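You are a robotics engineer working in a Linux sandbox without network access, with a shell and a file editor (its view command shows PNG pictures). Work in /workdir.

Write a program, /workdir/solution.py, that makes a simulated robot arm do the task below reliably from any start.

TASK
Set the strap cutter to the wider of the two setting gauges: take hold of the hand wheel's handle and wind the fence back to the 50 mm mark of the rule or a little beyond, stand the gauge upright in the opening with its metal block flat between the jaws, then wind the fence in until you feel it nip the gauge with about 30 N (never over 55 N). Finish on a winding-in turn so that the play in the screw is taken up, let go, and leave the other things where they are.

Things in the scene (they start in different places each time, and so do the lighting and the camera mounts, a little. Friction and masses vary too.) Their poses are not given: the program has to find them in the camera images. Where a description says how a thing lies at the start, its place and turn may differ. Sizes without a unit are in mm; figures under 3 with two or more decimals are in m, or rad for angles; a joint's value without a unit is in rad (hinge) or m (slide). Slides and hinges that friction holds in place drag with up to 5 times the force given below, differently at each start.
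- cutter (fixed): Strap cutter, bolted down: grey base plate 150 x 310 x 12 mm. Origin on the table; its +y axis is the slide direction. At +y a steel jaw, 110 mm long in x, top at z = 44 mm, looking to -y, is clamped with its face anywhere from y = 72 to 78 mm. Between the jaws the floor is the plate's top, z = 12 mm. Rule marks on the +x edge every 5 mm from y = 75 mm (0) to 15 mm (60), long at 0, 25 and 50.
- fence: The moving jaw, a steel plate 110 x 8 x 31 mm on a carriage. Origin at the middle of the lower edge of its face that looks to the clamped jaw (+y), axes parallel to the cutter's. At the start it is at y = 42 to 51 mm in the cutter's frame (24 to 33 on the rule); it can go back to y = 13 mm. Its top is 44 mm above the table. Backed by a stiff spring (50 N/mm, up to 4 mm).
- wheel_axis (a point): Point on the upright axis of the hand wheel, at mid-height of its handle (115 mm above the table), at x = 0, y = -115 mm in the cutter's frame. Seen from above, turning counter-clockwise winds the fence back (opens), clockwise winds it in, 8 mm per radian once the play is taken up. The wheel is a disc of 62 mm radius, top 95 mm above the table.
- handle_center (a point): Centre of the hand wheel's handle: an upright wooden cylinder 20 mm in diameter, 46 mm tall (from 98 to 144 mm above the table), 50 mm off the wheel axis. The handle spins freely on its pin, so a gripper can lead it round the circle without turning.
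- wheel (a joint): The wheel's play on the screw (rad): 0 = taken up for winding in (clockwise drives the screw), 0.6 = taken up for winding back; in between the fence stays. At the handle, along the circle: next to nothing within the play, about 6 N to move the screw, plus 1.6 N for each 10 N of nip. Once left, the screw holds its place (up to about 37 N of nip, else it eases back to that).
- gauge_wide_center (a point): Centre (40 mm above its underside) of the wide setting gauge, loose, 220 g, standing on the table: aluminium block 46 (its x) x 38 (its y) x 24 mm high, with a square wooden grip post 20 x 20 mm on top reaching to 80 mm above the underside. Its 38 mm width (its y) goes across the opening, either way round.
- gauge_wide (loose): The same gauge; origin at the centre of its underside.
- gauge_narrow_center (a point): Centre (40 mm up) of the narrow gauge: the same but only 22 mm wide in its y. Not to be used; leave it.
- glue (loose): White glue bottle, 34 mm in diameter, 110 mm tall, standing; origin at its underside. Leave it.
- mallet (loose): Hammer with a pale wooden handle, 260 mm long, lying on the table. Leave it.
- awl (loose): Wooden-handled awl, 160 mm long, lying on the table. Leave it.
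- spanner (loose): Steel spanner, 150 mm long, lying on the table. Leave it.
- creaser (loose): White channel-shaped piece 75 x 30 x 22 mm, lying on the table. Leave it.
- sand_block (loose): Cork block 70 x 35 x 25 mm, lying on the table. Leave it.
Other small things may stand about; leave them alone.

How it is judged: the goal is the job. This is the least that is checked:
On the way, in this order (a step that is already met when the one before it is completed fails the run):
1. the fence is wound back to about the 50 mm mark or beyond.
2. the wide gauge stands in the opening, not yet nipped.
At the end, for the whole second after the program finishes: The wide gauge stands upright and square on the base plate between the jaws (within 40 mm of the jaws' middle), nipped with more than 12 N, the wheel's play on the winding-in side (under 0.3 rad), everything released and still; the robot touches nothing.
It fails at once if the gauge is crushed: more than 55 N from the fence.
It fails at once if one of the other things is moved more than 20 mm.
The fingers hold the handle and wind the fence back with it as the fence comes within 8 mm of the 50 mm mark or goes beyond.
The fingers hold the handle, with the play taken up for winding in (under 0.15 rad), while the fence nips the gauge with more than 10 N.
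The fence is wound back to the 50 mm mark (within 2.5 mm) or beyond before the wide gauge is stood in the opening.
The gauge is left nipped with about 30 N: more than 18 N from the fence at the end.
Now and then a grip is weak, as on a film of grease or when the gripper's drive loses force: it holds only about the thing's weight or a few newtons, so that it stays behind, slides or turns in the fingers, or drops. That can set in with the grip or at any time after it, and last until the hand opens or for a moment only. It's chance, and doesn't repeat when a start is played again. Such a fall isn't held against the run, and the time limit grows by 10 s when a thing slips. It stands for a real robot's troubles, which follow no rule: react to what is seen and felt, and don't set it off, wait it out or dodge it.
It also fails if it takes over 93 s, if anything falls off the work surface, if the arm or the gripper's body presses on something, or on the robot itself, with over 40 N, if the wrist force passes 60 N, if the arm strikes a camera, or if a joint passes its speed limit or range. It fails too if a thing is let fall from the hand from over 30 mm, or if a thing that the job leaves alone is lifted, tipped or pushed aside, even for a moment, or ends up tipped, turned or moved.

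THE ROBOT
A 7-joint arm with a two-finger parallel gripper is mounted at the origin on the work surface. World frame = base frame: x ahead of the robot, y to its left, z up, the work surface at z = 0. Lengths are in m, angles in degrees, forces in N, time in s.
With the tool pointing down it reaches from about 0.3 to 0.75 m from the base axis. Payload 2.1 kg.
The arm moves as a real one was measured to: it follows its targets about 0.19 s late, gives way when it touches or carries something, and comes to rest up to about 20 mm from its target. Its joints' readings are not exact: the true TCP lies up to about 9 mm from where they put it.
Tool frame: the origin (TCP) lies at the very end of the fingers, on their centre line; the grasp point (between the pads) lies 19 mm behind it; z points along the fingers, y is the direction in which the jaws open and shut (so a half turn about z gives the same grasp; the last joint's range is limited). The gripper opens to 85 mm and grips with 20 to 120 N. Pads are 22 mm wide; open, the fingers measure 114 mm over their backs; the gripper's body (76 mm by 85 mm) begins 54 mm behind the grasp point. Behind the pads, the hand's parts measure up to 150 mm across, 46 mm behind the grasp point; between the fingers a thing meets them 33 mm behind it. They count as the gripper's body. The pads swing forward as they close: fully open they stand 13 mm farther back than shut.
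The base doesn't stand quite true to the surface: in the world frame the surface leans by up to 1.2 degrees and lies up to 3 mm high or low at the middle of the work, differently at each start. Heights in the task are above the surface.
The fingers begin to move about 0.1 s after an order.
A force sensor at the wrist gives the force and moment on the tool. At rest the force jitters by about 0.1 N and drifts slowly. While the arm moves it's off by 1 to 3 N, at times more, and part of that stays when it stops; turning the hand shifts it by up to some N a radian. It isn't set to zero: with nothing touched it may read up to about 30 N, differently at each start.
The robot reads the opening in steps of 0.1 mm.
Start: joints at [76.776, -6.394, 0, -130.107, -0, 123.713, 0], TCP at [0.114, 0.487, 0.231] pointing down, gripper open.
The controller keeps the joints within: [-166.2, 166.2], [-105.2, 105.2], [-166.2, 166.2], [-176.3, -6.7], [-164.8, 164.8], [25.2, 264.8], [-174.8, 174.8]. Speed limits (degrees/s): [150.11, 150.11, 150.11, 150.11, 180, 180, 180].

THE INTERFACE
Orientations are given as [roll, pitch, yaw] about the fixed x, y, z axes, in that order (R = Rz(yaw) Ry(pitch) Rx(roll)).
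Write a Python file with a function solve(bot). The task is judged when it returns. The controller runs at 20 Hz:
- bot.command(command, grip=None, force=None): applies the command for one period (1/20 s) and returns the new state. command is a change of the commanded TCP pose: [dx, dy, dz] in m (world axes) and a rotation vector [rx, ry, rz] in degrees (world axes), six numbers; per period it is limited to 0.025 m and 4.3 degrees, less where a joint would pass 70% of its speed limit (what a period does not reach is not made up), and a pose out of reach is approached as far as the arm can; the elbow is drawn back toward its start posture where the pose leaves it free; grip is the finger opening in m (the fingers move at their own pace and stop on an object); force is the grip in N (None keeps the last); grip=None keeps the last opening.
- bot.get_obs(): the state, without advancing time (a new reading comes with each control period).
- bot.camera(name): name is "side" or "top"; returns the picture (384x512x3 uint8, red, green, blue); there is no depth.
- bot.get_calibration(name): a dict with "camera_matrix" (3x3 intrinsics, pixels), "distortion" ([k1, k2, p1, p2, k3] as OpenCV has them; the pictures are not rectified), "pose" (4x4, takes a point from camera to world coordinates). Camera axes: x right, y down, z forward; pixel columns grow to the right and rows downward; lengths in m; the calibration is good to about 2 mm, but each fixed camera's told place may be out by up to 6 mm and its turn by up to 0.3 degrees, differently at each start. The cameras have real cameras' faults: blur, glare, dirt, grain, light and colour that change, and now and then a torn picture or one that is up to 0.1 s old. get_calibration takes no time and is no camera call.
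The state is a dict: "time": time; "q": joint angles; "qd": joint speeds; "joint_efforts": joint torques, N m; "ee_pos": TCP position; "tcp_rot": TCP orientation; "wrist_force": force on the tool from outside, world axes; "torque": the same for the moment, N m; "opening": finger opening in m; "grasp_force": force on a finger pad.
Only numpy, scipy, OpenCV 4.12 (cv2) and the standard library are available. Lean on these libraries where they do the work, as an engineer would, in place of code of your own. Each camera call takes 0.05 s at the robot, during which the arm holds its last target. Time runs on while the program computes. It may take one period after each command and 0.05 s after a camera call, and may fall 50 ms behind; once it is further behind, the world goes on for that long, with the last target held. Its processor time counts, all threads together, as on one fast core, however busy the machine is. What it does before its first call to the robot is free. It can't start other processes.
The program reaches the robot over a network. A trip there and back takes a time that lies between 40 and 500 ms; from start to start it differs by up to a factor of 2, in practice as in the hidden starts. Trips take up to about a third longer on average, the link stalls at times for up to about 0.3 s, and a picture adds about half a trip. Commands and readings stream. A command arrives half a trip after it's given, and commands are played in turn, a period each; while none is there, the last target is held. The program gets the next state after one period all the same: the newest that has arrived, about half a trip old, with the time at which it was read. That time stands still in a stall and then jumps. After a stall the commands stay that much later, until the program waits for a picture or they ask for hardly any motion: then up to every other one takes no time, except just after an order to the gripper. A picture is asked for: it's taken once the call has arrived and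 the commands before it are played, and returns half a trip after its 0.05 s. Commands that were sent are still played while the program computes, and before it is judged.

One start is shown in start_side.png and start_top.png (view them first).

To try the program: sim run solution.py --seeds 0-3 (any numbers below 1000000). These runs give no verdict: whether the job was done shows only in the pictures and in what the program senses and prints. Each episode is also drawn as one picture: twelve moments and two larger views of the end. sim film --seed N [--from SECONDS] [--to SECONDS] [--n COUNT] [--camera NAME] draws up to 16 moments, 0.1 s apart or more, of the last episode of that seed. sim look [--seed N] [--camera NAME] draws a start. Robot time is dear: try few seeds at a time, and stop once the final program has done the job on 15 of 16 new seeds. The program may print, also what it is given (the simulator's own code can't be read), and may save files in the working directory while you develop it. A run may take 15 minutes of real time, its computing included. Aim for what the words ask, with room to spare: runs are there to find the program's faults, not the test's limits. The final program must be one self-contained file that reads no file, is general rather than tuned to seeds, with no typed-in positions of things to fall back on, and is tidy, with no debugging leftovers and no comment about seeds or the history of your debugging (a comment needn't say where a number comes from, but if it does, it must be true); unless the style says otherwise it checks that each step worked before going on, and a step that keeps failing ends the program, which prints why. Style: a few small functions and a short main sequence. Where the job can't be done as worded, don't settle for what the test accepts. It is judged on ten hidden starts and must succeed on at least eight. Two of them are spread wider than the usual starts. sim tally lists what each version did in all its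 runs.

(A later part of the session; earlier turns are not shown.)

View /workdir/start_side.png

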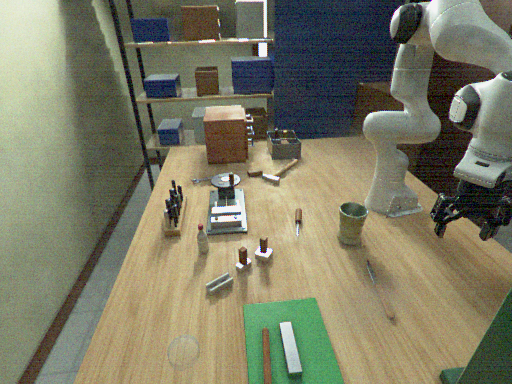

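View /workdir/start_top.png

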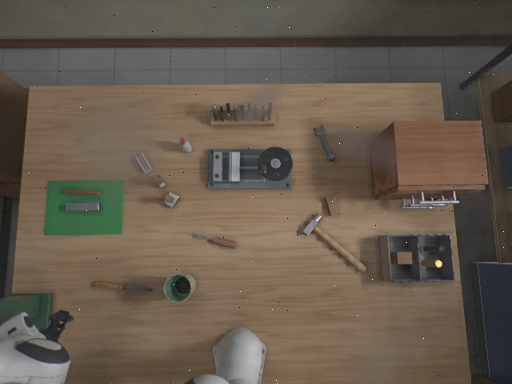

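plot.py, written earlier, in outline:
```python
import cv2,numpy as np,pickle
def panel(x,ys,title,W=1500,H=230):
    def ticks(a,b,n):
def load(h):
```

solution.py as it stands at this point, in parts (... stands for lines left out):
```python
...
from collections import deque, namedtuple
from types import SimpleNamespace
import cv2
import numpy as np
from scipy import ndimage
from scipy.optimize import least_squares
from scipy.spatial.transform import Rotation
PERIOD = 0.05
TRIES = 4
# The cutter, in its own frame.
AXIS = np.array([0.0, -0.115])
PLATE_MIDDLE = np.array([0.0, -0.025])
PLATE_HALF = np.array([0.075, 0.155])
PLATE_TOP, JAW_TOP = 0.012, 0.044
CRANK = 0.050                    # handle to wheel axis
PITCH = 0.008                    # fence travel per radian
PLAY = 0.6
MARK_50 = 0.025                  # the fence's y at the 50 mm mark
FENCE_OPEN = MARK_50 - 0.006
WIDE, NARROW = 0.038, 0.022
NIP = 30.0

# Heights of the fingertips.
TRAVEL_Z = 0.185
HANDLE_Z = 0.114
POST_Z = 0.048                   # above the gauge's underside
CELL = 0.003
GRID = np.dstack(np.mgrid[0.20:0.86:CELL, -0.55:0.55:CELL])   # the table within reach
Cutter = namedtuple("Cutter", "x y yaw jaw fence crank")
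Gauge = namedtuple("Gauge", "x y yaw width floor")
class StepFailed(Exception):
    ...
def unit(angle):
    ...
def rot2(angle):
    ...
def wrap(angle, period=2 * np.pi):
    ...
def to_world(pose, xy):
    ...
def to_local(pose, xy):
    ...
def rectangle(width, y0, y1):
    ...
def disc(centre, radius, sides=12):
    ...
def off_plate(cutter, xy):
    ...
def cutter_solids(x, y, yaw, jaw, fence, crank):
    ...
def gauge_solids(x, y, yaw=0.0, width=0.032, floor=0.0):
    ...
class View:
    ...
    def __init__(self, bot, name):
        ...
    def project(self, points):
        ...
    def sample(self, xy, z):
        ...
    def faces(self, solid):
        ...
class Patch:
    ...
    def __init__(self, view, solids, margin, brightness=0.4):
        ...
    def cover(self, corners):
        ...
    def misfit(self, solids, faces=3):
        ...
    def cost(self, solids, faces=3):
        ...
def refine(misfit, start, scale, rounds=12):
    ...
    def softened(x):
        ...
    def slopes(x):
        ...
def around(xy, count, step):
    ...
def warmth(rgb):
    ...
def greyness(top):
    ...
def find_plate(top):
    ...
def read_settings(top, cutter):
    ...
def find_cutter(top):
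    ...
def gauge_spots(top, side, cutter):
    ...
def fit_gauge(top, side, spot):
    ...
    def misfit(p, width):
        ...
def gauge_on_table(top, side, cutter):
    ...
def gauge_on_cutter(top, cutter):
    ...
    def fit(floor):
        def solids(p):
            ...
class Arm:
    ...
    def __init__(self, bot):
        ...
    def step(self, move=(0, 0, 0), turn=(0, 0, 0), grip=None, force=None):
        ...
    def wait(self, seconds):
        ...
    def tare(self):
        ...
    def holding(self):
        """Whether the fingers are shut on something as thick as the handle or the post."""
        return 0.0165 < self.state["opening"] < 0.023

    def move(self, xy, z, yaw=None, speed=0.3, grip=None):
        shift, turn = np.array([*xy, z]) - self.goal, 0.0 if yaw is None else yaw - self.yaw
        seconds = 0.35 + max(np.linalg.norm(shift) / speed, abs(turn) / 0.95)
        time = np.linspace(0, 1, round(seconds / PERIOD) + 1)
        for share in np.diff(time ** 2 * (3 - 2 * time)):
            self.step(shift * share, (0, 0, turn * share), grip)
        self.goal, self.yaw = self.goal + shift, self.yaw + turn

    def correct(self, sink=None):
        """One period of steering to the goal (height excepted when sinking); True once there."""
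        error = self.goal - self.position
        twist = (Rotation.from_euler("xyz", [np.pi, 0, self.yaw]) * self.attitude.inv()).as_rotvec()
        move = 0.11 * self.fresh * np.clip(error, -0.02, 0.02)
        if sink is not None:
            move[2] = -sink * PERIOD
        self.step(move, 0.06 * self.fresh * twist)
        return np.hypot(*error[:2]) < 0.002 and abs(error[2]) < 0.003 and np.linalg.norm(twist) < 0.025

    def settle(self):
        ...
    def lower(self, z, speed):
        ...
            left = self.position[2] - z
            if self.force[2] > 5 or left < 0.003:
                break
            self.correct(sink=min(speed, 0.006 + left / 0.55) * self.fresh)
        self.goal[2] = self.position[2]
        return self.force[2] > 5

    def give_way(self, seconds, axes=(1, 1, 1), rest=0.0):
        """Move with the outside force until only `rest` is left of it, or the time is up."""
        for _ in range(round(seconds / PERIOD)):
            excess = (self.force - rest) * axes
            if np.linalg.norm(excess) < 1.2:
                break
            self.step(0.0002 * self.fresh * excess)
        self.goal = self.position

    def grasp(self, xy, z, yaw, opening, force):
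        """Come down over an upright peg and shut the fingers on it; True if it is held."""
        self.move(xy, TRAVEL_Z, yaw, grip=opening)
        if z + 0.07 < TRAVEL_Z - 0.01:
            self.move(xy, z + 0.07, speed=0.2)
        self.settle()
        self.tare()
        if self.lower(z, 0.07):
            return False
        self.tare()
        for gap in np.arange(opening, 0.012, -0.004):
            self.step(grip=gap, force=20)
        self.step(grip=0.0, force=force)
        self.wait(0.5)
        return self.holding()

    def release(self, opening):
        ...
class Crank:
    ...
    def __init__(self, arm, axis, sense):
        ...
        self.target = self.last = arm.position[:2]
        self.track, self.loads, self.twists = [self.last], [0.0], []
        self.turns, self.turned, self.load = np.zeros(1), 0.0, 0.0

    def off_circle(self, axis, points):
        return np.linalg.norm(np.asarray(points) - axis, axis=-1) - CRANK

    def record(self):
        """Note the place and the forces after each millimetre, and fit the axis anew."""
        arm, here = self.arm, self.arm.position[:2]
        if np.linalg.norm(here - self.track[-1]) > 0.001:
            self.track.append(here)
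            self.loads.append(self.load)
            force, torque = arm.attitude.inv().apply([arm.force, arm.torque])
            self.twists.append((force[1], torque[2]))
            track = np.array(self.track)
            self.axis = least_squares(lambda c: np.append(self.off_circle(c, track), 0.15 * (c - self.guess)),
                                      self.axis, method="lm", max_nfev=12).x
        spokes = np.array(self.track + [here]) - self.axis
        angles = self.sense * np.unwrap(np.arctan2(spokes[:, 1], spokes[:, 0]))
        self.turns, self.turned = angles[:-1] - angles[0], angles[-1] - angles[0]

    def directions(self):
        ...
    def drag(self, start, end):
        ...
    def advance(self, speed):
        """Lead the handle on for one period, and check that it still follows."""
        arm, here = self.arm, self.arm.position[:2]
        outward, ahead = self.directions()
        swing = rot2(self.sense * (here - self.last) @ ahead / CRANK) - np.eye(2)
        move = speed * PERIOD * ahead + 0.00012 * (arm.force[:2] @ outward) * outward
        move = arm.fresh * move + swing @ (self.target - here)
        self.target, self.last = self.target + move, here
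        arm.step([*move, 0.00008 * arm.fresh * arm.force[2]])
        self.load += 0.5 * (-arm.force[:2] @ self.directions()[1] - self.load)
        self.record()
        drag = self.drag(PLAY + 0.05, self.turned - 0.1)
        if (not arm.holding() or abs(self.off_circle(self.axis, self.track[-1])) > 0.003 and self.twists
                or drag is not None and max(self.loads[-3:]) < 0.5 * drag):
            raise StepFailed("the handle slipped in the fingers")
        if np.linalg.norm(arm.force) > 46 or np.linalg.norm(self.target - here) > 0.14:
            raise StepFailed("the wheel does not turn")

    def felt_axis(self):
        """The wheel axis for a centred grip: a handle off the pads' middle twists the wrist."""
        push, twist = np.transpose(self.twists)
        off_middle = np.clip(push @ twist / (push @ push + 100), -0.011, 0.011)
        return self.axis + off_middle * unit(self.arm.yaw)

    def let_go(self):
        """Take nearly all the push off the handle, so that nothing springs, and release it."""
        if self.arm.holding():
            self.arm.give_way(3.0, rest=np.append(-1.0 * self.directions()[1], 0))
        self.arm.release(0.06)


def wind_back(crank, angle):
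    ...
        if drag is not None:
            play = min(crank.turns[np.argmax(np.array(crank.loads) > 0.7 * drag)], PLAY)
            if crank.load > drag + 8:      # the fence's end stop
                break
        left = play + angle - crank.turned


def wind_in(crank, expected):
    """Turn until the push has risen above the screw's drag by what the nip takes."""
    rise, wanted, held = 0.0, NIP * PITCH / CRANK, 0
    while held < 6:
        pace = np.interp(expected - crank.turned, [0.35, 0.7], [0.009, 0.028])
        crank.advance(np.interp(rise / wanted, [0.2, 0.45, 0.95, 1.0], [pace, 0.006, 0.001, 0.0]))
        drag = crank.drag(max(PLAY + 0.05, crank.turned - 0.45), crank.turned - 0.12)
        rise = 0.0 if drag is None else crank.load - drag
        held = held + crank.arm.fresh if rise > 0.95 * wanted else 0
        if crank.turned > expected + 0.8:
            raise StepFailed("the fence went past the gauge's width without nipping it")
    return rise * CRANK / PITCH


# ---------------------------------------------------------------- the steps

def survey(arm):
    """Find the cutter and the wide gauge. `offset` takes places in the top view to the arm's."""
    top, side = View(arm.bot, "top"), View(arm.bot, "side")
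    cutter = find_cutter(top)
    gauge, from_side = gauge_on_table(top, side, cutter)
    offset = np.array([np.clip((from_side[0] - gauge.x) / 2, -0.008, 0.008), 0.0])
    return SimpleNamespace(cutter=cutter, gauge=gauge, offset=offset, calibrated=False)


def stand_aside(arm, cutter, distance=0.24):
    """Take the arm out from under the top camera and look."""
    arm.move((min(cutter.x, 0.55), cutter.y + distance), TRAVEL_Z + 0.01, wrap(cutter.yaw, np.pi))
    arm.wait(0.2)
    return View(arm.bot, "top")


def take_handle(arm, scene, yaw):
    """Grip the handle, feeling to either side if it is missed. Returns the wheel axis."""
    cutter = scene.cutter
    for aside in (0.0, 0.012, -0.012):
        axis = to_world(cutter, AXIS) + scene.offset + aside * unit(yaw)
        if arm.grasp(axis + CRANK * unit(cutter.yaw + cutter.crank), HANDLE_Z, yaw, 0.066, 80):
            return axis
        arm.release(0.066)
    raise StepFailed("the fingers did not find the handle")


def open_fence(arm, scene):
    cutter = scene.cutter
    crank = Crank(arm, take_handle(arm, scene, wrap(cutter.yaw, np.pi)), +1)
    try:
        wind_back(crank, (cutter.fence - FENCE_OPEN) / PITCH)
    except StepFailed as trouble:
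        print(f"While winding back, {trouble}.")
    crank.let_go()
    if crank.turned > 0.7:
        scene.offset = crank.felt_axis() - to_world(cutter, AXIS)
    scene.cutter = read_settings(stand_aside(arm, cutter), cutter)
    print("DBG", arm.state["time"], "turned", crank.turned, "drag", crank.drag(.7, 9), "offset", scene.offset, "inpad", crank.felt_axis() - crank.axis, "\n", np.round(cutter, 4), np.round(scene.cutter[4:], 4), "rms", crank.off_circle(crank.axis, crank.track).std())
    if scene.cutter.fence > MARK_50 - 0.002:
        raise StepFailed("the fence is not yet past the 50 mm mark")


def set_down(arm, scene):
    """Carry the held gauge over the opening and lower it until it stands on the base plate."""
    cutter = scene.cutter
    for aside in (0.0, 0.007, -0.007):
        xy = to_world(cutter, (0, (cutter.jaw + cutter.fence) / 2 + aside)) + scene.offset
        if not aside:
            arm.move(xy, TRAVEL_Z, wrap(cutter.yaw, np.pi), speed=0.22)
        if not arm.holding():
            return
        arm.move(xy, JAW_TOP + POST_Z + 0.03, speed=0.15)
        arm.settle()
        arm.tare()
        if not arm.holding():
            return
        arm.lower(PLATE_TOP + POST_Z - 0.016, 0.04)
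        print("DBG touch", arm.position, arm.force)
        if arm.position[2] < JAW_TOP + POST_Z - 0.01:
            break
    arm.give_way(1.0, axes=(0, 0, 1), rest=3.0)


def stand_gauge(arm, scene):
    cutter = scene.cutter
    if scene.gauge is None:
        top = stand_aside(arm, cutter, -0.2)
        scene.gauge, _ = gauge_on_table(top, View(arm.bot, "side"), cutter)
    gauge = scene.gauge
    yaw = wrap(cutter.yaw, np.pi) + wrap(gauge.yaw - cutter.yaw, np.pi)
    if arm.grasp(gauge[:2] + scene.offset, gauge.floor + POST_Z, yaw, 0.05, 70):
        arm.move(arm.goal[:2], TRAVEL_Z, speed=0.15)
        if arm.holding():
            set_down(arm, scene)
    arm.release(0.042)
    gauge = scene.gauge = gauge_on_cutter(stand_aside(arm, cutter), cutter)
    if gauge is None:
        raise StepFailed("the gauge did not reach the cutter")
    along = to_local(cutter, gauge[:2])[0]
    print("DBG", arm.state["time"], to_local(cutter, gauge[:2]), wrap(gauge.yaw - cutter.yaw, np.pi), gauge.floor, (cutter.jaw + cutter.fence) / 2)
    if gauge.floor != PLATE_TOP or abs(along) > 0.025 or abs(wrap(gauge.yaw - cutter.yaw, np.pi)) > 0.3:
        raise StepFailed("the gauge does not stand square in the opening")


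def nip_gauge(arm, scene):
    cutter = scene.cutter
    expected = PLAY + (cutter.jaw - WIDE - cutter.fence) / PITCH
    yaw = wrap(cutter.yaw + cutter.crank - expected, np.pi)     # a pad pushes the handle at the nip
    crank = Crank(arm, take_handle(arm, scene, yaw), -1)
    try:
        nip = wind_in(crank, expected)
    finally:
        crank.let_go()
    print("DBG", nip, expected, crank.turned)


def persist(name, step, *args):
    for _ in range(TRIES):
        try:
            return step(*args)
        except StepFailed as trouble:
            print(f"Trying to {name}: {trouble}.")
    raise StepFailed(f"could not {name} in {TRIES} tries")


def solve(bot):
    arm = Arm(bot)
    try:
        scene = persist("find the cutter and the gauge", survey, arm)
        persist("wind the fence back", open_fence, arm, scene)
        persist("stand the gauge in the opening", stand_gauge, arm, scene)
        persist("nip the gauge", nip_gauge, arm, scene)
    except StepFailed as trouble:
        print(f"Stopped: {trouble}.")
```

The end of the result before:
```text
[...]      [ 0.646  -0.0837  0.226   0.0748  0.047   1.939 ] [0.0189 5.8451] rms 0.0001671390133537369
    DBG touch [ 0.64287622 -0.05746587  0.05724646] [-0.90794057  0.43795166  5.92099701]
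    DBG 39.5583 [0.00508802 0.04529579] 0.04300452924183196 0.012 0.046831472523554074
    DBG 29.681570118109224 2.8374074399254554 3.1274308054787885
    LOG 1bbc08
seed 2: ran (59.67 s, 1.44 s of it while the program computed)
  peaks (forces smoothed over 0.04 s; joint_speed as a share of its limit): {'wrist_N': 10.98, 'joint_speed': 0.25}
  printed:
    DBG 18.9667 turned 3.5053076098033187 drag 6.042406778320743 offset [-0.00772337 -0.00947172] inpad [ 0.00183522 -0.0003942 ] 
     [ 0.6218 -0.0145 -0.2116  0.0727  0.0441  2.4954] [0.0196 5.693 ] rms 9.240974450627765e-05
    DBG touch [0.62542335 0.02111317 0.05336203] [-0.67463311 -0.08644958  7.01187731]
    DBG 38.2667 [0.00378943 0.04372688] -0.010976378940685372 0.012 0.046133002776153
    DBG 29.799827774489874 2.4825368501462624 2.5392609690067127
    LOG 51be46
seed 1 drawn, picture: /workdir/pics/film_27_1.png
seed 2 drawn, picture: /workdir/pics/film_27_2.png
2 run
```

```bash
cd /workdir; python3 plot.py 1bbc08; cat > p2.py <<'E'
from plot import *
import sys
from scipy.optimize import least_squares
from scipy.spatial.transform import Rotation as R
out=[]
for h in sys.argv[1:]:
  d,r=load(h);t=r['time'];tag=r['tag']
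  for name in('wind_back','wind_in'):
    I=np.flatnonzero([name in x for x in tag])
    for I in np.split(I,np.flatnonzero(np.diff(I)>1)+1):
      if len(I)<10:continue
      z=[i for i in range(I[0]) if 'tare/wait' in tag[i]][-6:]
      J=np.arange(I[0],min(I[-1]+25,len(t)))
      P=r['ee_pos'][I,:2];x=least_squares(lambda c:np.linalg.norm(P-c,axis=1)-.05,P.mean(0)).x
      F=r['wrist_force'][J]-r['wrist_force'][z].mean(0);T=r['torque'][J]-r['torque'][z].mean(0)
      D=r['ee_pos'][J,:2]-x;th=np.unwrap(np.arctan2(D[:,1],D[:,0]));u=np.c_[np.cos(th),np.sin(th)];v=np.c_[-u[:,1],u[:,0]]
      A=R.from_euler('xyz',r['tcp_rot'][J],degrees=True).inv();f,q=A.apply(F),A.apply(T)
      print(h,name,'axis',(x*1000).round(1),'yaw',r['tcp_rot'][I[0]].round(1),'open',r['opening'][I[5]].round(4),'Tz~Fy,-Fx,1',(np.linalg.lstsq(np.c_[f[:,1],-f[:,0],np.ones(len(f))],q[:,2],rcond=None)[0]*1000).round(1))
      Ft=(F[:,:2]*v).sum(1)
      out.append(np.hstack([panel(t[J],np.c_[Ft,(F[:,:2]*u).sum(1),F[:,2]],h+name+' Ft Fr Fz',W=800),panel(th,np.c_[Ft,np.hypot(*D.T)*1000-50],'Ft, r vs th',W=1000)]))
cv2.imwrite('z1.png',np.vstack(out))
E
python3 p2.py 1bbc08 51be46
```

View /workdir/z.png

View /workdir/z1.png

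View /workdir/pics/film_27_1.png

```text
0.02 __init__ [114.3 486.4 228.7]
2.13 persist/open_fence/take_handle/grasp/move [114.3 486.4 228.7]
5.28 persist/open_fence/take_handle/grasp/settle/wait [ 634.8 -150.9  183.5]
5.58 persist/open_fence/take_handle/grasp/settle/correct [ 645.1 -155.9  180.5]
7.13 persist/open_fence/take_handle/grasp/tare/wait [ 648.2 -154.6  186. ]
7.43 persist/open_fence/take_handle/grasp/tare [ 648.  -154.6  186.3]
7.48 persist/open_fence/take_handle/grasp/lower/correct [ 648.  -154.5  186.3]
8.88 persist/open_fence/take_handle/grasp/tare/wait [ 647.  -154.7  114.7]
9.18 persist/open_fence/take_handle/grasp/tare [ 647.4 -154.8  110.9]
9.23 persist/open_fence/take_handle/grasp [ 647.4 -154.8  110.9]
9.98 persist/open_fence/take_handle/grasp/wait [ 649.7 -169.7  112.6]
10.48 persist/open_fence/wind_back/advance [ 650.  -169.4  112.9]
16.18 persist/open_fence/let_go/give_way [ 714.7 -230.9  113.5]
17.23 persist/open_fence/let_go/release [ 715.1 -229.4  113.3]
17.68 persist/open_fence/let_go/release/wait [ 716.6 -225.8  113.2]
17.83 persist/open_fence/let_go/release/move [ 716.6 -225.8  113.3]
18.68 persist/open_fence/stand_aside/move [ 724.8 -228.   171.2]
20.43 persist/open_fence/stand_aside/wait [562.9 151.6 193.3]
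21.11 persist/stand_gauge/grasp/move [557.  158.5 193.2]
23.26 persist/stand_gauge/grasp/settle/wait [578.9 204.  132.5]
23.56 persist/stand_gauge/grasp/settle/correct [578.9 203.8 115.3]
24.91 persist/stand_gauge/grasp/tare/wait [578.3 202.5 118.6]
25.21 persist/stand_gauge/grasp/tare [577.2 201.8 118.2]
25.26 persist/stand_gauge/grasp/lower/correct [577.2 201.7 118.3]
26.61 persist/stand_gauge/grasp/tare/wait [572.9 201.9  48. ]
26.91 persist/stand_gauge/grasp/tare [575.2 202.6  44.7]
26.96 persist/stand_gauge/grasp [575.4 202.7  44.8]
27.51 persist/stand_gauge/grasp/wait [576.6 202.9  45.6]
28.01 persist/stand_gauge/move [576.7 202.9  45.7]
29.26 persist/stand_gauge/set_down/move [585.7 205.7 163.1]
31.56 persist/stand_gauge/set_down/settle/wait [642.1 -55.8 124.4]
31.86 persist/stand_gauge/set_down/settle/correct [642.3 -55.6 109.6]
33.51 persist/stand_gauge/set_down/tare/wait [641.9 -57.  121.5]
33.81 persist/stand_gauge/set_down/tare [640.9 -57.2 121.8]
33.86 persist/stand_gauge/set_down/lower/correct [640.9 -57.1 121.9]
35.96 persist/stand_gauge/set_down/give_way [643.3 -57.4  57.2]
36.61 persist/stand_gauge/release [643.8 -57.5  57.2]
36.91 persist/stand_gauge/release/wait [643.7 -57.7  56.5]
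37.06 persist/stand_gauge/release/move [643.6 -57.9  56.4]
38.26 persist/stand_gauge/stand_aside/move [655.9 -58.  171.5]
39.41 persist/stand_gauge/stand_aside/wait [568.4 148.2 191.1]
40.26 persist/nip_gauge/take_handle/grasp/move [560.2 157.8 191.3]
42.01 persist/nip_gauge/take_handle/grasp/settle/wait [ 717.9 -218.1  184.4]
42.31 persist/nip_gauge/take_handle/grasp/settle/correct [ 731.  -230.6  179.8]
43.46 persist/nip_gauge/take_handle/grasp/tare/wait [ 727.9 -225.7  182.8]
43.76 persist/nip_gauge/take_handle/grasp/tare [ 727.6 -224.9  183.7]
43.81 persist/nip_gauge/take_handle/grasp/lower/correct [ 727.7 -224.8  183.8]
45.21 persist/nip_gauge/take_handle/grasp/tare/wait [ 726.4 -226.   114. ]
45.51 persist/nip_gauge/take_handle/grasp/tare [ 726.8 -226.1  111. ]
45.56 persist/nip_gauge/take_handle/grasp [ 726.8 -226.1  111.1]
46.31 persist/nip_gauge/take_handle/grasp/wait [ 726.9 -227.7  111.2]
46.81 persist/nip_gauge/wind_in/advance [ 727.  -227.9  111.2]
58.76 persist/nip_gauge/let_go/give_way [ 629.8 -203.8  112.6]
60.76 persist/nip_gauge/let_go/release [ 629.2 -205.3  112.5]
61.21 persist/nip_gauge/let_go/release/wait [ 629.1 -205.1  111.7]
61.36 persist/nip_gauge/let_go/release/move [ 629.1 -205.1  111.8]
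1bbc08 wind_back axis [ 666.5 -217.5] yaw [178.8  -0.3  12.6] open 0.0169 Tz~Fy,-Fx,1 [13.2 -6.  -0.6]
1bbc08 wind_in axis [ 678.4 -215.5] yaw [180.    0.3   5.4] open 0.0181 Tz~Fy,-Fx,1 [ 0.1 -6.  -3.1]
51be46 wind_back axis [ 588.1 -136. ] yaw [-179.6    0.3  -12. ] open 0.0182 Tz~Fy,-Fx,1 [  1.1  -3.3 -13. ]
51be46 wind_in axis [ 589.6 -136.7] yaw [-179.6    0.4   -8. ] open 0.0181 Tz~Fy,-Fx,1 [ 0.5 -4.1  0.2]
```

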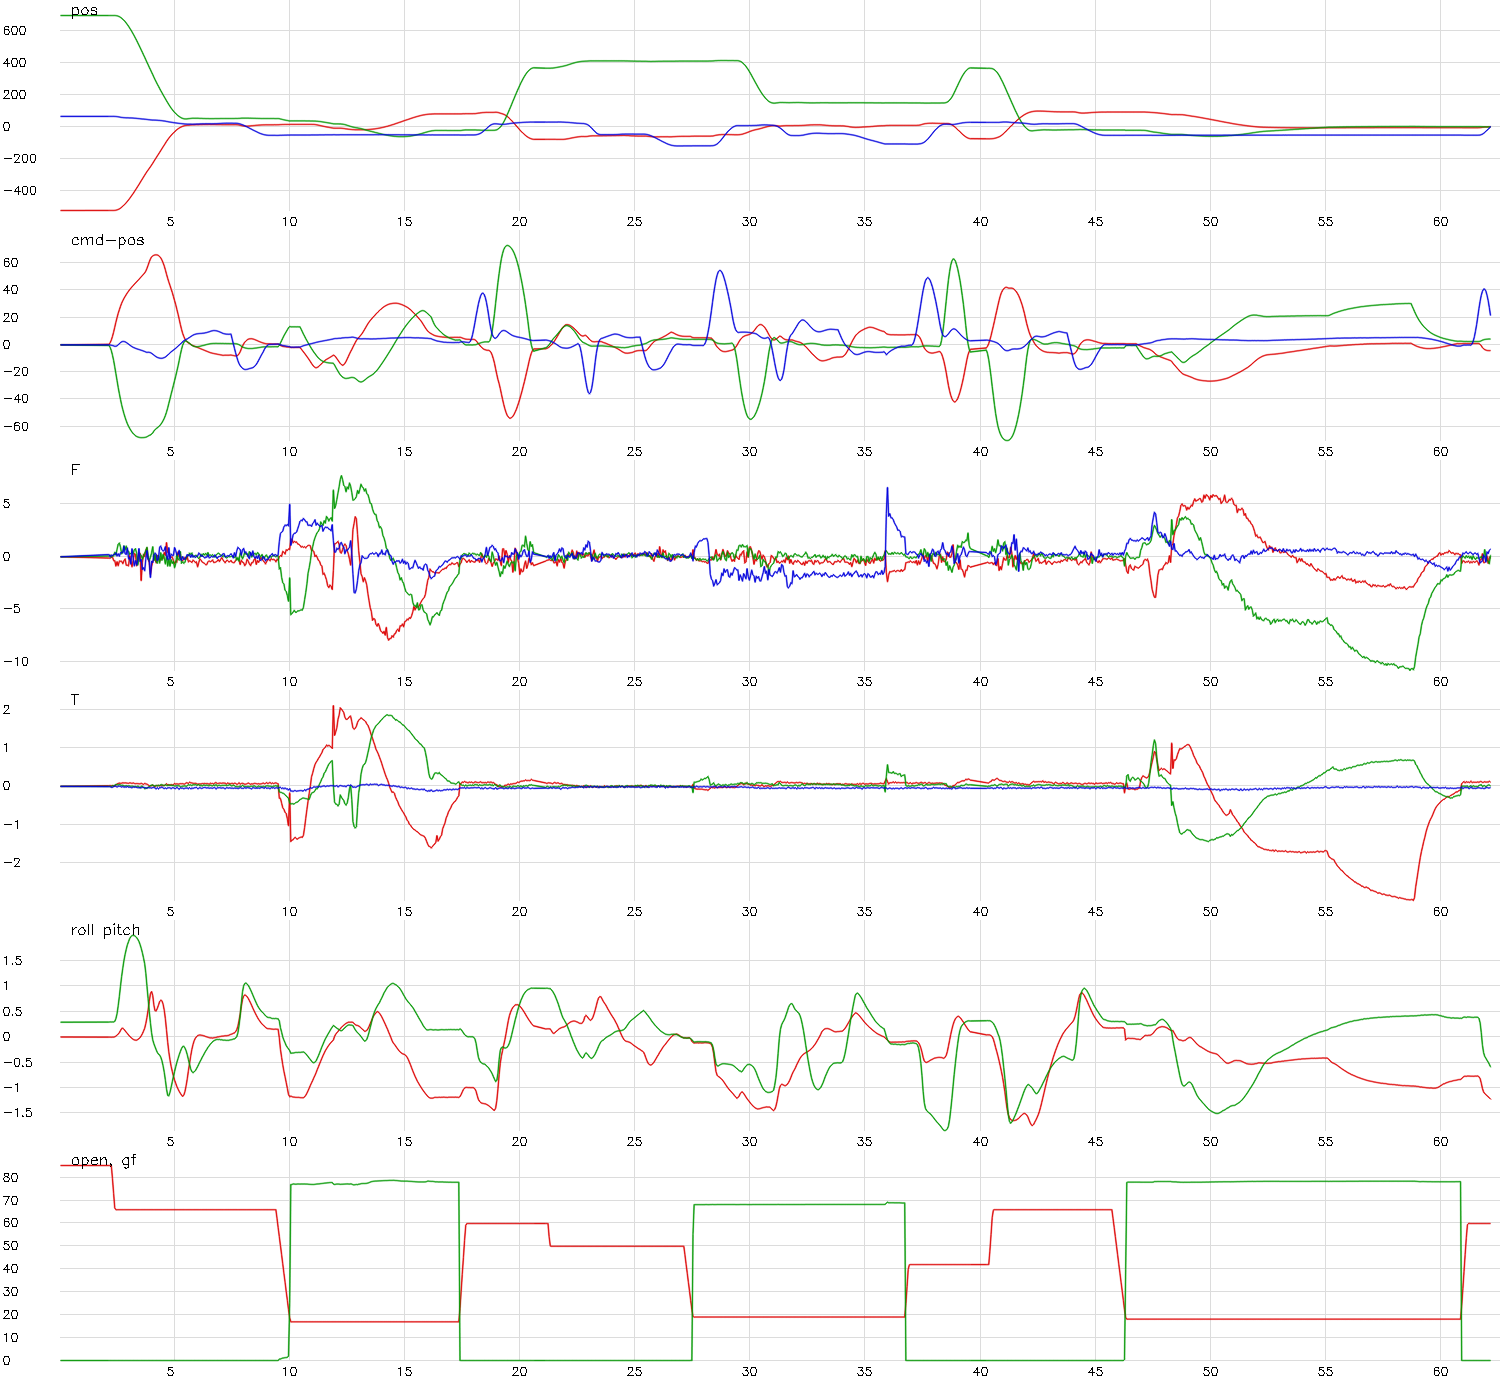

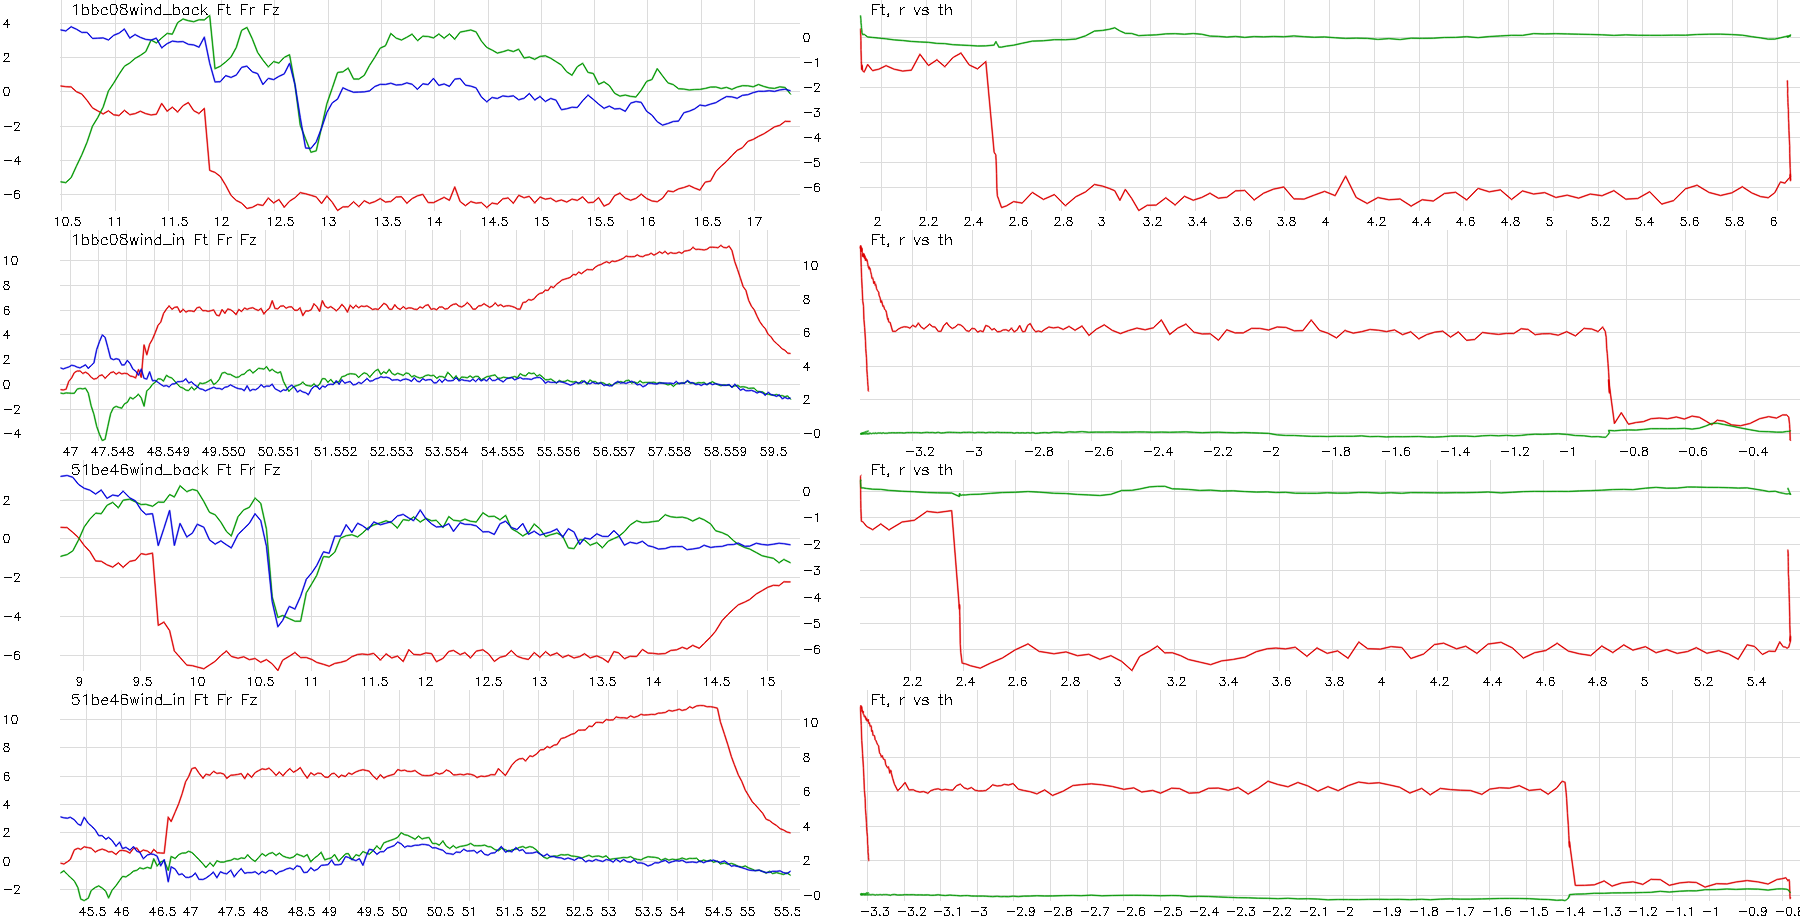

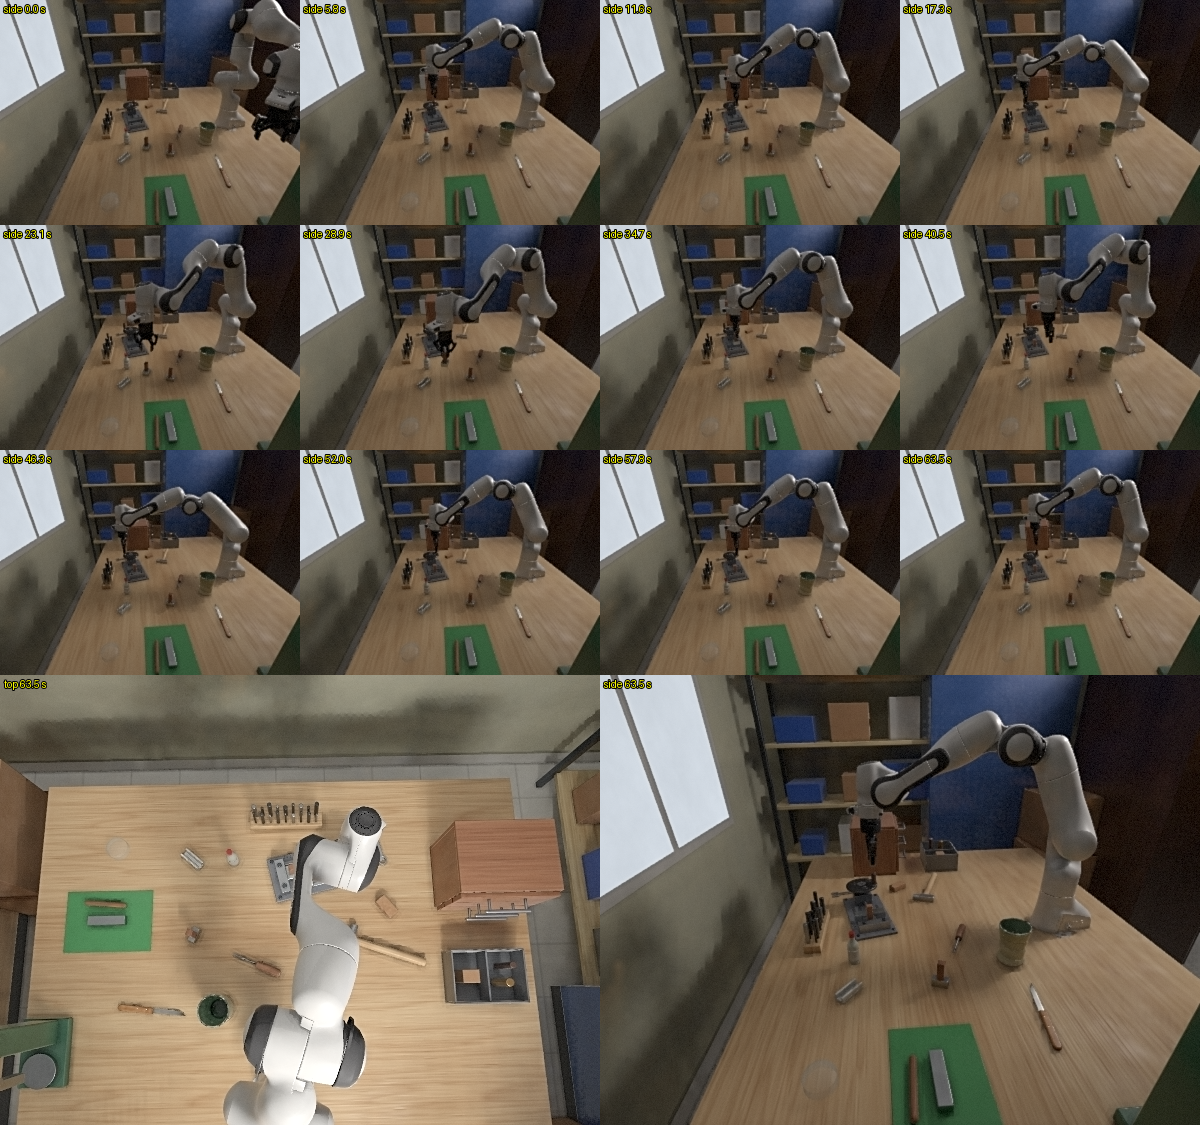

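```bash
cd /workdir; python3 - <<'E'
s=open('solution.py').read()
def rep(a,b):
    global s
    assert s.count(a)==1,(s.count(a),a)
    s=s.replace(a,b)
def between(a,b,new):
    global s
    i=s.index(a);j=s.index(b,i);s=s[:i]+new+s[j:]
rep("0.0165 < self","0.0155 < self")
between("    def correct(self","    def give_way",'''    def correct(self, sink=0.0):
        """One period of steering over the goal while sinking at the given speed; True once over it."""
        error = (self.goal - self.position)[:2]
        twist = (Rotation.from_euler("xyz", [np.pi, 0, self.yaw]) * self.attitude.inv()).as_rotvec()
        move = np.append(0.11 * np.clip(error, -0.02, 0.02), -sink * PERIOD)
        self.step(self.fresh * move, self.fresh * 0.06 * twist)
        return np.linalg.norm(error) < 0.0025 and np.linalg.norm(twist) < 0.03

    def settle(self):
        self.wait(0.3)
        for _ in range(40):
            if self.correct():
                break
        self.tare()

    def touching(self):
        """Whether something pushes up on the hand, and still does after a short stop."""
        if self.force[2] < 4:
            return False
        self.wait(0.25)
        return self.force[2] > 2

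    def lower(self, z, speed):
        """Go straight down to height z, or until something is touched; True on a touch."""
        for _ in range(200):
            left, touched = self.position[2] - z, self.touching()
            if touched or left < 0.005:
                break
            self.correct(sink=min(speed, 0.006 + left / 0.55))
        self.goal[2] = self.position[2]
        return touched

''')
rep('''        self.settle()
        self.tare()
        if self.lower''','''        self.settle()
        if self.lower''')
between("            track = np.array(self.track)\n","        spokes =","            self.axis = self.fit_axis(np.array(self.track))\n")
rep("    def record(self):",'''    def fit_axis(self, points):
        return least_squares(lambda axis: np.append(self.off_circle(axis, points), 0.15 * (axis - self.guess)),
                             self.axis, method="lm", max_nfev=12).x

    def record(self):''')
between("        if (not arm.holding() or",'            raise StepFailed("the handle slipped','''        strayed = self.turned > 0.1 and abs(self.off_circle(self.axis, self.track[-1])) > 0.003
        slack = drag is not None and max(self.loads[-3:]) < 0.5 * drag
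        if strayed or slack or not arm.holding():
''')
between("        push, twist = np.transpose","    def let_go",'''        sound = slice(-8)       # the last stretch may hold a slip
        push, twist = np.transpose(self.twists[sound])
        off_middle = np.clip(push @ twist / (push @ push + 100), -0.012, 0.012)
        return self.fit_axis(self.track[sound]) + off_middle * unit(self.arm.yaw)

''')
rep("        if self.arm.holding():\n            self.arm.give_way","        if np.linalg.norm(self.arm.force) > 3:\n            self.arm.give_way")
rep("self.step(0.0002 * self.fresh * excess)","self.step(0.00025 * self.fresh * excess)")
between("def wind_in(","# ---------------------------------------------------------------- the steps",'''def wind_in(crank, expected, usual_drag):
    """Turn until the push has risen above the screw's drag by what the nip takes. Returns the nip."""
    rise, wanted, held = 0.0, NIP * PITCH / CRANK, 0
    while held < 5:
        pace = np.interp(expected - crank.turned, [0.2, 0.6], [0.010, 0.028])
        crank.advance(np.interp(rise / wanted, [0.2, 0.45, 0.95, 1.0], [pace, 0.007, 0.0015, 0.0]))
        drag = crank.drag(max(PLAY + 0.05, crank.turned - 0.45), crank.turned - 0.12) or usual_drag
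        rise = crank.load - drag
        held = held + crank.arm.fresh if rise > 0.95 * wanted else 0
        if crank.turned > expected + 0.9:
            raise StepFailed("the fence went past the gauge's width without nipping it")
    if crank.turned < expected - 0.55:
        raise StepFailed("the fence met something before it reached the gauge's width")
    return rise * CRANK / PITCH


''')
rep("calibrated=False","drag=SCREW_DRAG")
rep("PLAY = 0.6\n","PLAY = 0.6\nSCREW_DRAG = 6.0                 # at the handle, until it has been felt\n")
between("def take_handle(","def persist(",'''def take_handle(arm, scene, yaw):
    """Grip the handle, feeling to either side if it is missed. Returns the wheel axis."""
    cutter = scene.cutter
    for aside in (0.0, 0.015, -0.015):
        axis = to_world(cutter, AXIS) + scene.offset + aside * unit(yaw)
        if arm.grasp(axis + CRANK * unit(cutter.yaw + cutter.crank), HANDLE_Z, yaw, 0.085, 80):
            return axis
        arm.release(0.085)
    raise StepFailed("the fingers did not find the handle")


def open_fence(arm, scene):
    cutter = scene.cutter
    crank = Crank(arm, take_handle(arm, scene, wrap(cutter.yaw, np.pi)), +1)
    try:
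        wind_back(crank, (cutter.fence - FENCE_OPEN) / PITCH)
    except StepFailed as trouble:
        print(f"While winding back, {trouble}.")
    crank.let_go()
    if crank.turned > 1.0:
        scene.offset = crank.felt_axis() - to_world(cutter, AXIS)
        scene.drag = crank.drag(PLAY + 0.05, crank.turned) or scene.drag
    scene.cutter = read_settings(stand_aside(arm, cutter), cutter)
    print("DBG %.1f turned %.2f drag %.1f" % (arm.state["time"], crank.turned, scene.drag), "offset", (scene.offset*1000).round(1), "inpad", ((scene.offset + to_world(cutter, AXIS) - crank.axis)*1000).round(1), np.round(cutter, 4), np.round(scene.cutter[4:], 4), "rms %.2f" % (1000*crank.off_circle(crank.axis, crank.track).std()))
    if scene.cutter.fence > MARK_50 - 0.0025:
        raise StepFailed("the fence is not yet past the 50 mm mark")


def set_down(arm, scene):
    """Carry the held gauge over the opening and lower it until it stands, feeling for the gap."""
    cutter = scene.cutter
    middle = to_world(cutter, (0, (cutter.jaw + cutter.fence) / 2)) + scene.offset
    arm.move(middle, TRAVEL_Z, wrap(cutter.yaw, np.pi), speed=0.22)
    for aside in (0.0, 0.007, -0.007):
        if not arm.holding():
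            return
        arm.move(middle + aside * unit(cutter.yaw + np.pi / 2), JAW_TOP + POST_Z + 0.03, speed=0.15)
        arm.settle()
        if not arm.holding():
            return
        if arm.lower(PLATE_TOP + POST_Z - 0.02, 0.04):
            arm.give_way(1.0, axes=(0, 0, 1), rest=3.0)
        print("DBG touch", arm.position[2].round(4), arm.force.round(1))
        if arm.position[2] < JAW_TOP + POST_Z - 0.013:
            return


def check_gauge(cutter, gauge):
    if gauge is None:
        raise StepFailed("the gauge is not on the cutter")
    along, skew = to_local(cutter, gauge[:2])[0], wrap(gauge.yaw - cutter.yaw, np.pi)
    print("DBG gauge", (to_local(cutter, gauge[:2])*1000).round(1), "skew %.2f floor %.3f mid %.1f" % (skew, gauge.floor, (cutter.jaw + cutter.fence) * 500))
    if gauge.floor != PLATE_TOP or abs(along) > 0.025 or abs(skew) > 0.3:
        raise StepFailed("the gauge does not stand square in the opening")


def stand_gauge(arm, scene):
    cutter, gauge, scene.gauge = scene.cutter, scene.gauge, None
    if gauge is None:
        gauge, _ = gauge_on_table(stand_aside(arm, cutter, -0.15), View(arm.bot, "side"), cutter)
    yaw = wrap(cutter.yaw, np.pi) + wrap(gauge.yaw - cutter.yaw, np.pi)
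    if arm.grasp(gauge[:2] + scene.offset, gauge.floor + POST_Z, yaw, 0.052, 70):
        arm.move(arm.goal[:2], TRAVEL_Z, speed=0.15)
    if not arm.holding():
        arm.release(0.04)
        raise StepFailed("the gauge did not come up with the hand")
    set_down(arm, scene)
    arm.release(0.04)
    scene.gauge = gauge_on_cutter(stand_aside(arm, cutter), cutter)
    check_gauge(cutter, scene.gauge)


def nip_gauge(arm, scene, nip_angle):
    """Wind in to the nip, which is expected with the handle at `nip_angle` (counted unwrapped)."""
    cutter = scene.cutter
    yaw = wrap(cutter.yaw + nip_angle, np.pi)       # at the nip a pad pushes flat on the handle
    crank = Crank(arm, take_handle(arm, scene, yaw), -1)
    try:
        nip = wind_in(crank, cutter.crank - nip_angle, scene.drag)
    finally:
        felt = cutter.crank - crank.turned
        crank.let_go()
        top = stand_aside(arm, cutter)
        angle = felt + wrap(read_settings(top, cutter).crank - felt)
        fence = max(cutter.fence, cutter.jaw - WIDE - max(angle - nip_angle, 0) * PITCH)
        scene.cutter = cutter._replace(fence=fence, crank=angle)
        print("DBG %.1f nip late by %.2f, seen-felt %.2f" % (arm.state["time"], nip_angle - felt, angle - felt))
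    if angle - felt > 0.25:
        raise StepFailed("the wheel turned back within its play")
    check_gauge(scene.cutter, gauge_on_cutter(top, scene.cutter))
    return nip


''')
rep('''        persist("nip the gauge", nip_gauge, arm, scene)
''','''        cutter = scene.cutter
        nip_angle = cutter.crank - PLAY - (cutter.jaw - WIDE - cutter.fence) / PITCH
        nip = persist("nip the gauge", nip_gauge, arm, scene, nip_angle)
        print(f"Done: the wide gauge is nipped with about {nip:.0f} N.")
''')
open('solution.py','w').write(s)
E
cat solution.py logwrap.py > exp.py; sim run exp.py --seeds 3-8
```

```text
seed 3: stopped at 93.01 s: out of time (93.01 s, 3.14 s of it while the program computed)
  peaks (forces smoothed over 0.04 s; joint_speed as a share of its limit): {'wrist_N': 11.08, 'joint_speed': 0.53}
  printed:
    DBG 18.8 turned 3.58 drag 6.2 offset [-0.8 -4.4] inpad [-1.5 -0.3] [ 0.5828 -0.1385  0.1921  0.0757  0.045   2.3191] [0.0194 5.8324] rms 0.09
    DBG touch 0.0599 [-0.4  0.5  4. ]
    DBG gauge [-5.4 46.2] skew 0.02 floor 0.012 mid 47.5
    DBG 57.8 nip late by 0.21, seen-felt 0.11
    DBG gauge [-7.3 70.3] skew 1.55 floor 0.044 mid 56.7
    Trying to nip the gauge: the gauge does not stand square in the opening.
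    DBG 73.9 nip late by 0.20, seen-felt 0.09
    DBG gauge [-7.6 70.5] skew -1.56 floor 0.044 mid 56.7
    Trying to nip the gauge: the gauge does not stand square in the opening.
    DBG 90.3 nip late by 0.21, seen-felt 0.10
    DBG gauge [-7.5 70.4] skew 1.56 floor 0.044 mid 56.7
    Trying to nip the gauge: the gauge does not stand square in the opening.
seed 4: ran (62.01 s, 1.83 s of it while the program computed)
  peaks (forces smoothed over 0.04 s; joint_speed as a share of its limit): {'wrist_N': 11.01, 'joint_speed': 0.5}
  printed:
    DBG 21.1 turned 3.70 drag 6.3 offset [ 3.6 -6. ] inpad [ 4.5 -0.9] [ 0.575  -0.0965 -0.2106  0.0749  0.044   2.2118] [0.0184 5.862 ] rms 0.14
    DBG touch 0.056 [-0.9  0.5  4. ]
    DBG gauge [-8.6 45.9] skew 0.02 floor 0.012 mid 46.7
    DBG 60.0 nip late by 0.23, seen-felt 0.05
    DBG gauge [-9.9 58. ] skew -0.01 floor 0.012 mid 55.9
    Done: the wide gauge is nipped with about 29 N.
    LOG baa4c7
seed 5: stopped at 93.01 s: out of time (93.01 s, 3.23 s of it while the program computed)
  peaks (forces smoothed over 0.04 s; joint_speed as a share of its limit): {'wrist_N': 11.77, 'joint_speed': 0.28}
  printed:
    DBG 19.0 turned 3.97 drag 6.2 offset [-2.5 -7.6] inpad [0.2 0. ] [ 0.4594  0.0521 -0.1123  0.0723  0.0478  1.6227] [0.0197 5.512 ] rms 0.19
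    DBG touch 0.0528 [-0.5 -0.5  4.1]
    DBG gauge [-0.3 42.5] skew -0.01 floor 0.012 mid 46.0
    DBG 53.2 nip late by 0.10, seen-felt 0.17
    DBG gauge [-0.6 65.4] skew -1.51 floor 0.044 mid 53.0
    Trying to nip the gauge: the gauge does not stand square in the opening.
    DBG 68.0 nip late by 0.06, seen-felt 0.14
    DBG gauge [-3.  55.1] skew 0.07 floor 0.044 mid 53.0
    Trying to nip the gauge: the gauge does not stand square in the opening.
    DBG 83.4 nip late by 0.07, seen-felt 0.14
    DBG gauge [-2.8 55.8] skew 0.05 floor 0.044 mid 53.0
    Trying to nip the gauge: the gauge does not stand square in the opening.
    Exception ignored in: <_io.TextIOWrapper mode='rw' encoding='UTF-8'>
    Traceback (most recent call last):
    BrokenPipeError: [Errno 32] Broken pipe
seed 6: stopped at 93.01 s: out of time (93.01 s, 2.82 s of it while the program computed)
  peaks (forces smoothed over 0.04 s; joint_speed as a share of its limit): {'wrist_N': 11.02, 'joint_speed': 0.44}
  printed:
    DBG 17.7 turned 3.03 drag 6.1 offset [ 2.4 -4.8] inpad [ 3.3 -0.2] [ 0.5316  0.0454 -0.0602  0.0751  0.0412  2.8318] [0.0197 5.793 ] rms 0.11
    DBG touch 0.058 [-0.7 -0.3  4.2]
    DBG gauge [-3.6 44.3] skew -0.04 floor 0.012 mid 47.4
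    DBG 57.8 nip late by 0.18, seen-felt 0.07
    DBG gauge [-6.9 57.1] skew -0.09 floor 0.044 mid 56.1
    Trying to nip the gauge: the gauge does not stand square in the opening.
    DBG 73.3 nip late by 0.18, seen-felt 0.08
    DBG gauge [-7.  57.4] skew -0.05 floor 0.044 mid 56.1
    Trying to nip the gauge: the gauge does not stand square in the opening.
    DBG 89.9 nip late by 0.17, seen-felt 0.08
    DBG gauge [-7.  57.4] skew -0.05 floor 0.044 mid 56.1
    Trying to nip the gauge: the gauge does not stand square in the opening.
seed 7: stopped at 103.01 s: out of time (103.01 s, 3.32 s of it while the program computed)
  peaks (forces smoothed over 0.04 s; joint_speed as a share of its limit): {'wrist_N': 11.3, 'joint_speed': 0.35}
  printed:
    DBG 21.1 turned 3.52 drag 6.2 offset [-1.2 -5.9] inpad [ 6.2 -0.8] [ 0.4413 -0.0652 -0.1401  0.0701  0.0456  2.2386] [0.0192 5.7215] rms 0.18
    DBG touch 0.0563 [-0.6 -0.4  3.9]
    DBG gauge [ 4.6 40.4] skew -0.06 floor 0.012 mid 44.6
    DBG 57.9 nip late by 0.22, seen-felt 0.14
    DBG gauge [-0.6 53.4] skew 0.12 floor 0.044 mid 51.1
    Trying to nip the gauge: the gauge does not stand square in the opening.
    DBG 73.6 nip late by 0.20, seen-felt 0.10
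    DBG gauge [-0.6 53.4] skew 0.12 floor 0.044 mid 51.1
    Trying to nip the gauge: the gauge does not stand square in the opening.
    DBG 88.8 nip late by 0.20, seen-felt 0.10
    DBG gauge [-0.6 53.4] skew 0.12 floor 0.044 mid 51.1
    Trying to nip the gauge: the gauge does not stand square in the opening.
seed 8: ran (59.32 s, 1.9 s of it while the program computed)
  peaks (forces smoothed over 0.04 s; joint_speed as a share of its limit): {'wrist_N': 11.32, 'joint_speed': 0.25}
  printed:
    DBG 20.9 turned 3.35 drag 6.0 offset [-0.6 -4. ] inpad [6.1 0.9] [0.5258 0.0424 0.1396 0.0733 0.0419 2.5104] [0.0175 5.9321] rms 0.14
    DBG touch 0.0575 [-1.2 -0.4  3.8]
    DBG gauge [-0.6 44.1] skew -0.04 floor 0.012 mid 45.4
    DBG 57.3 nip late by 0.10, seen-felt 0.06
    DBG gauge [-0.5 58.4] skew -0.00 floor 0.012 mid 54.3
    Done: the wide gauge is nipped with about 30 N.
    LOG 3f54f1
seed 3 drawn, picture: /workdir/pics/film_33_3.png
seed 4 drawn, picture: /workdir/pics/film_33_4.png
seed 5 drawn, picture: /workdir/pics/film_33_5.png
seed 6 drawn, picture: /workdir/pics/film_33_6.png
seed 7 drawn, picture: /workdir/pics/film_33_7.png
seed 8 drawn, picture: /workdir/pics/film_33_8.png
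6 run
```

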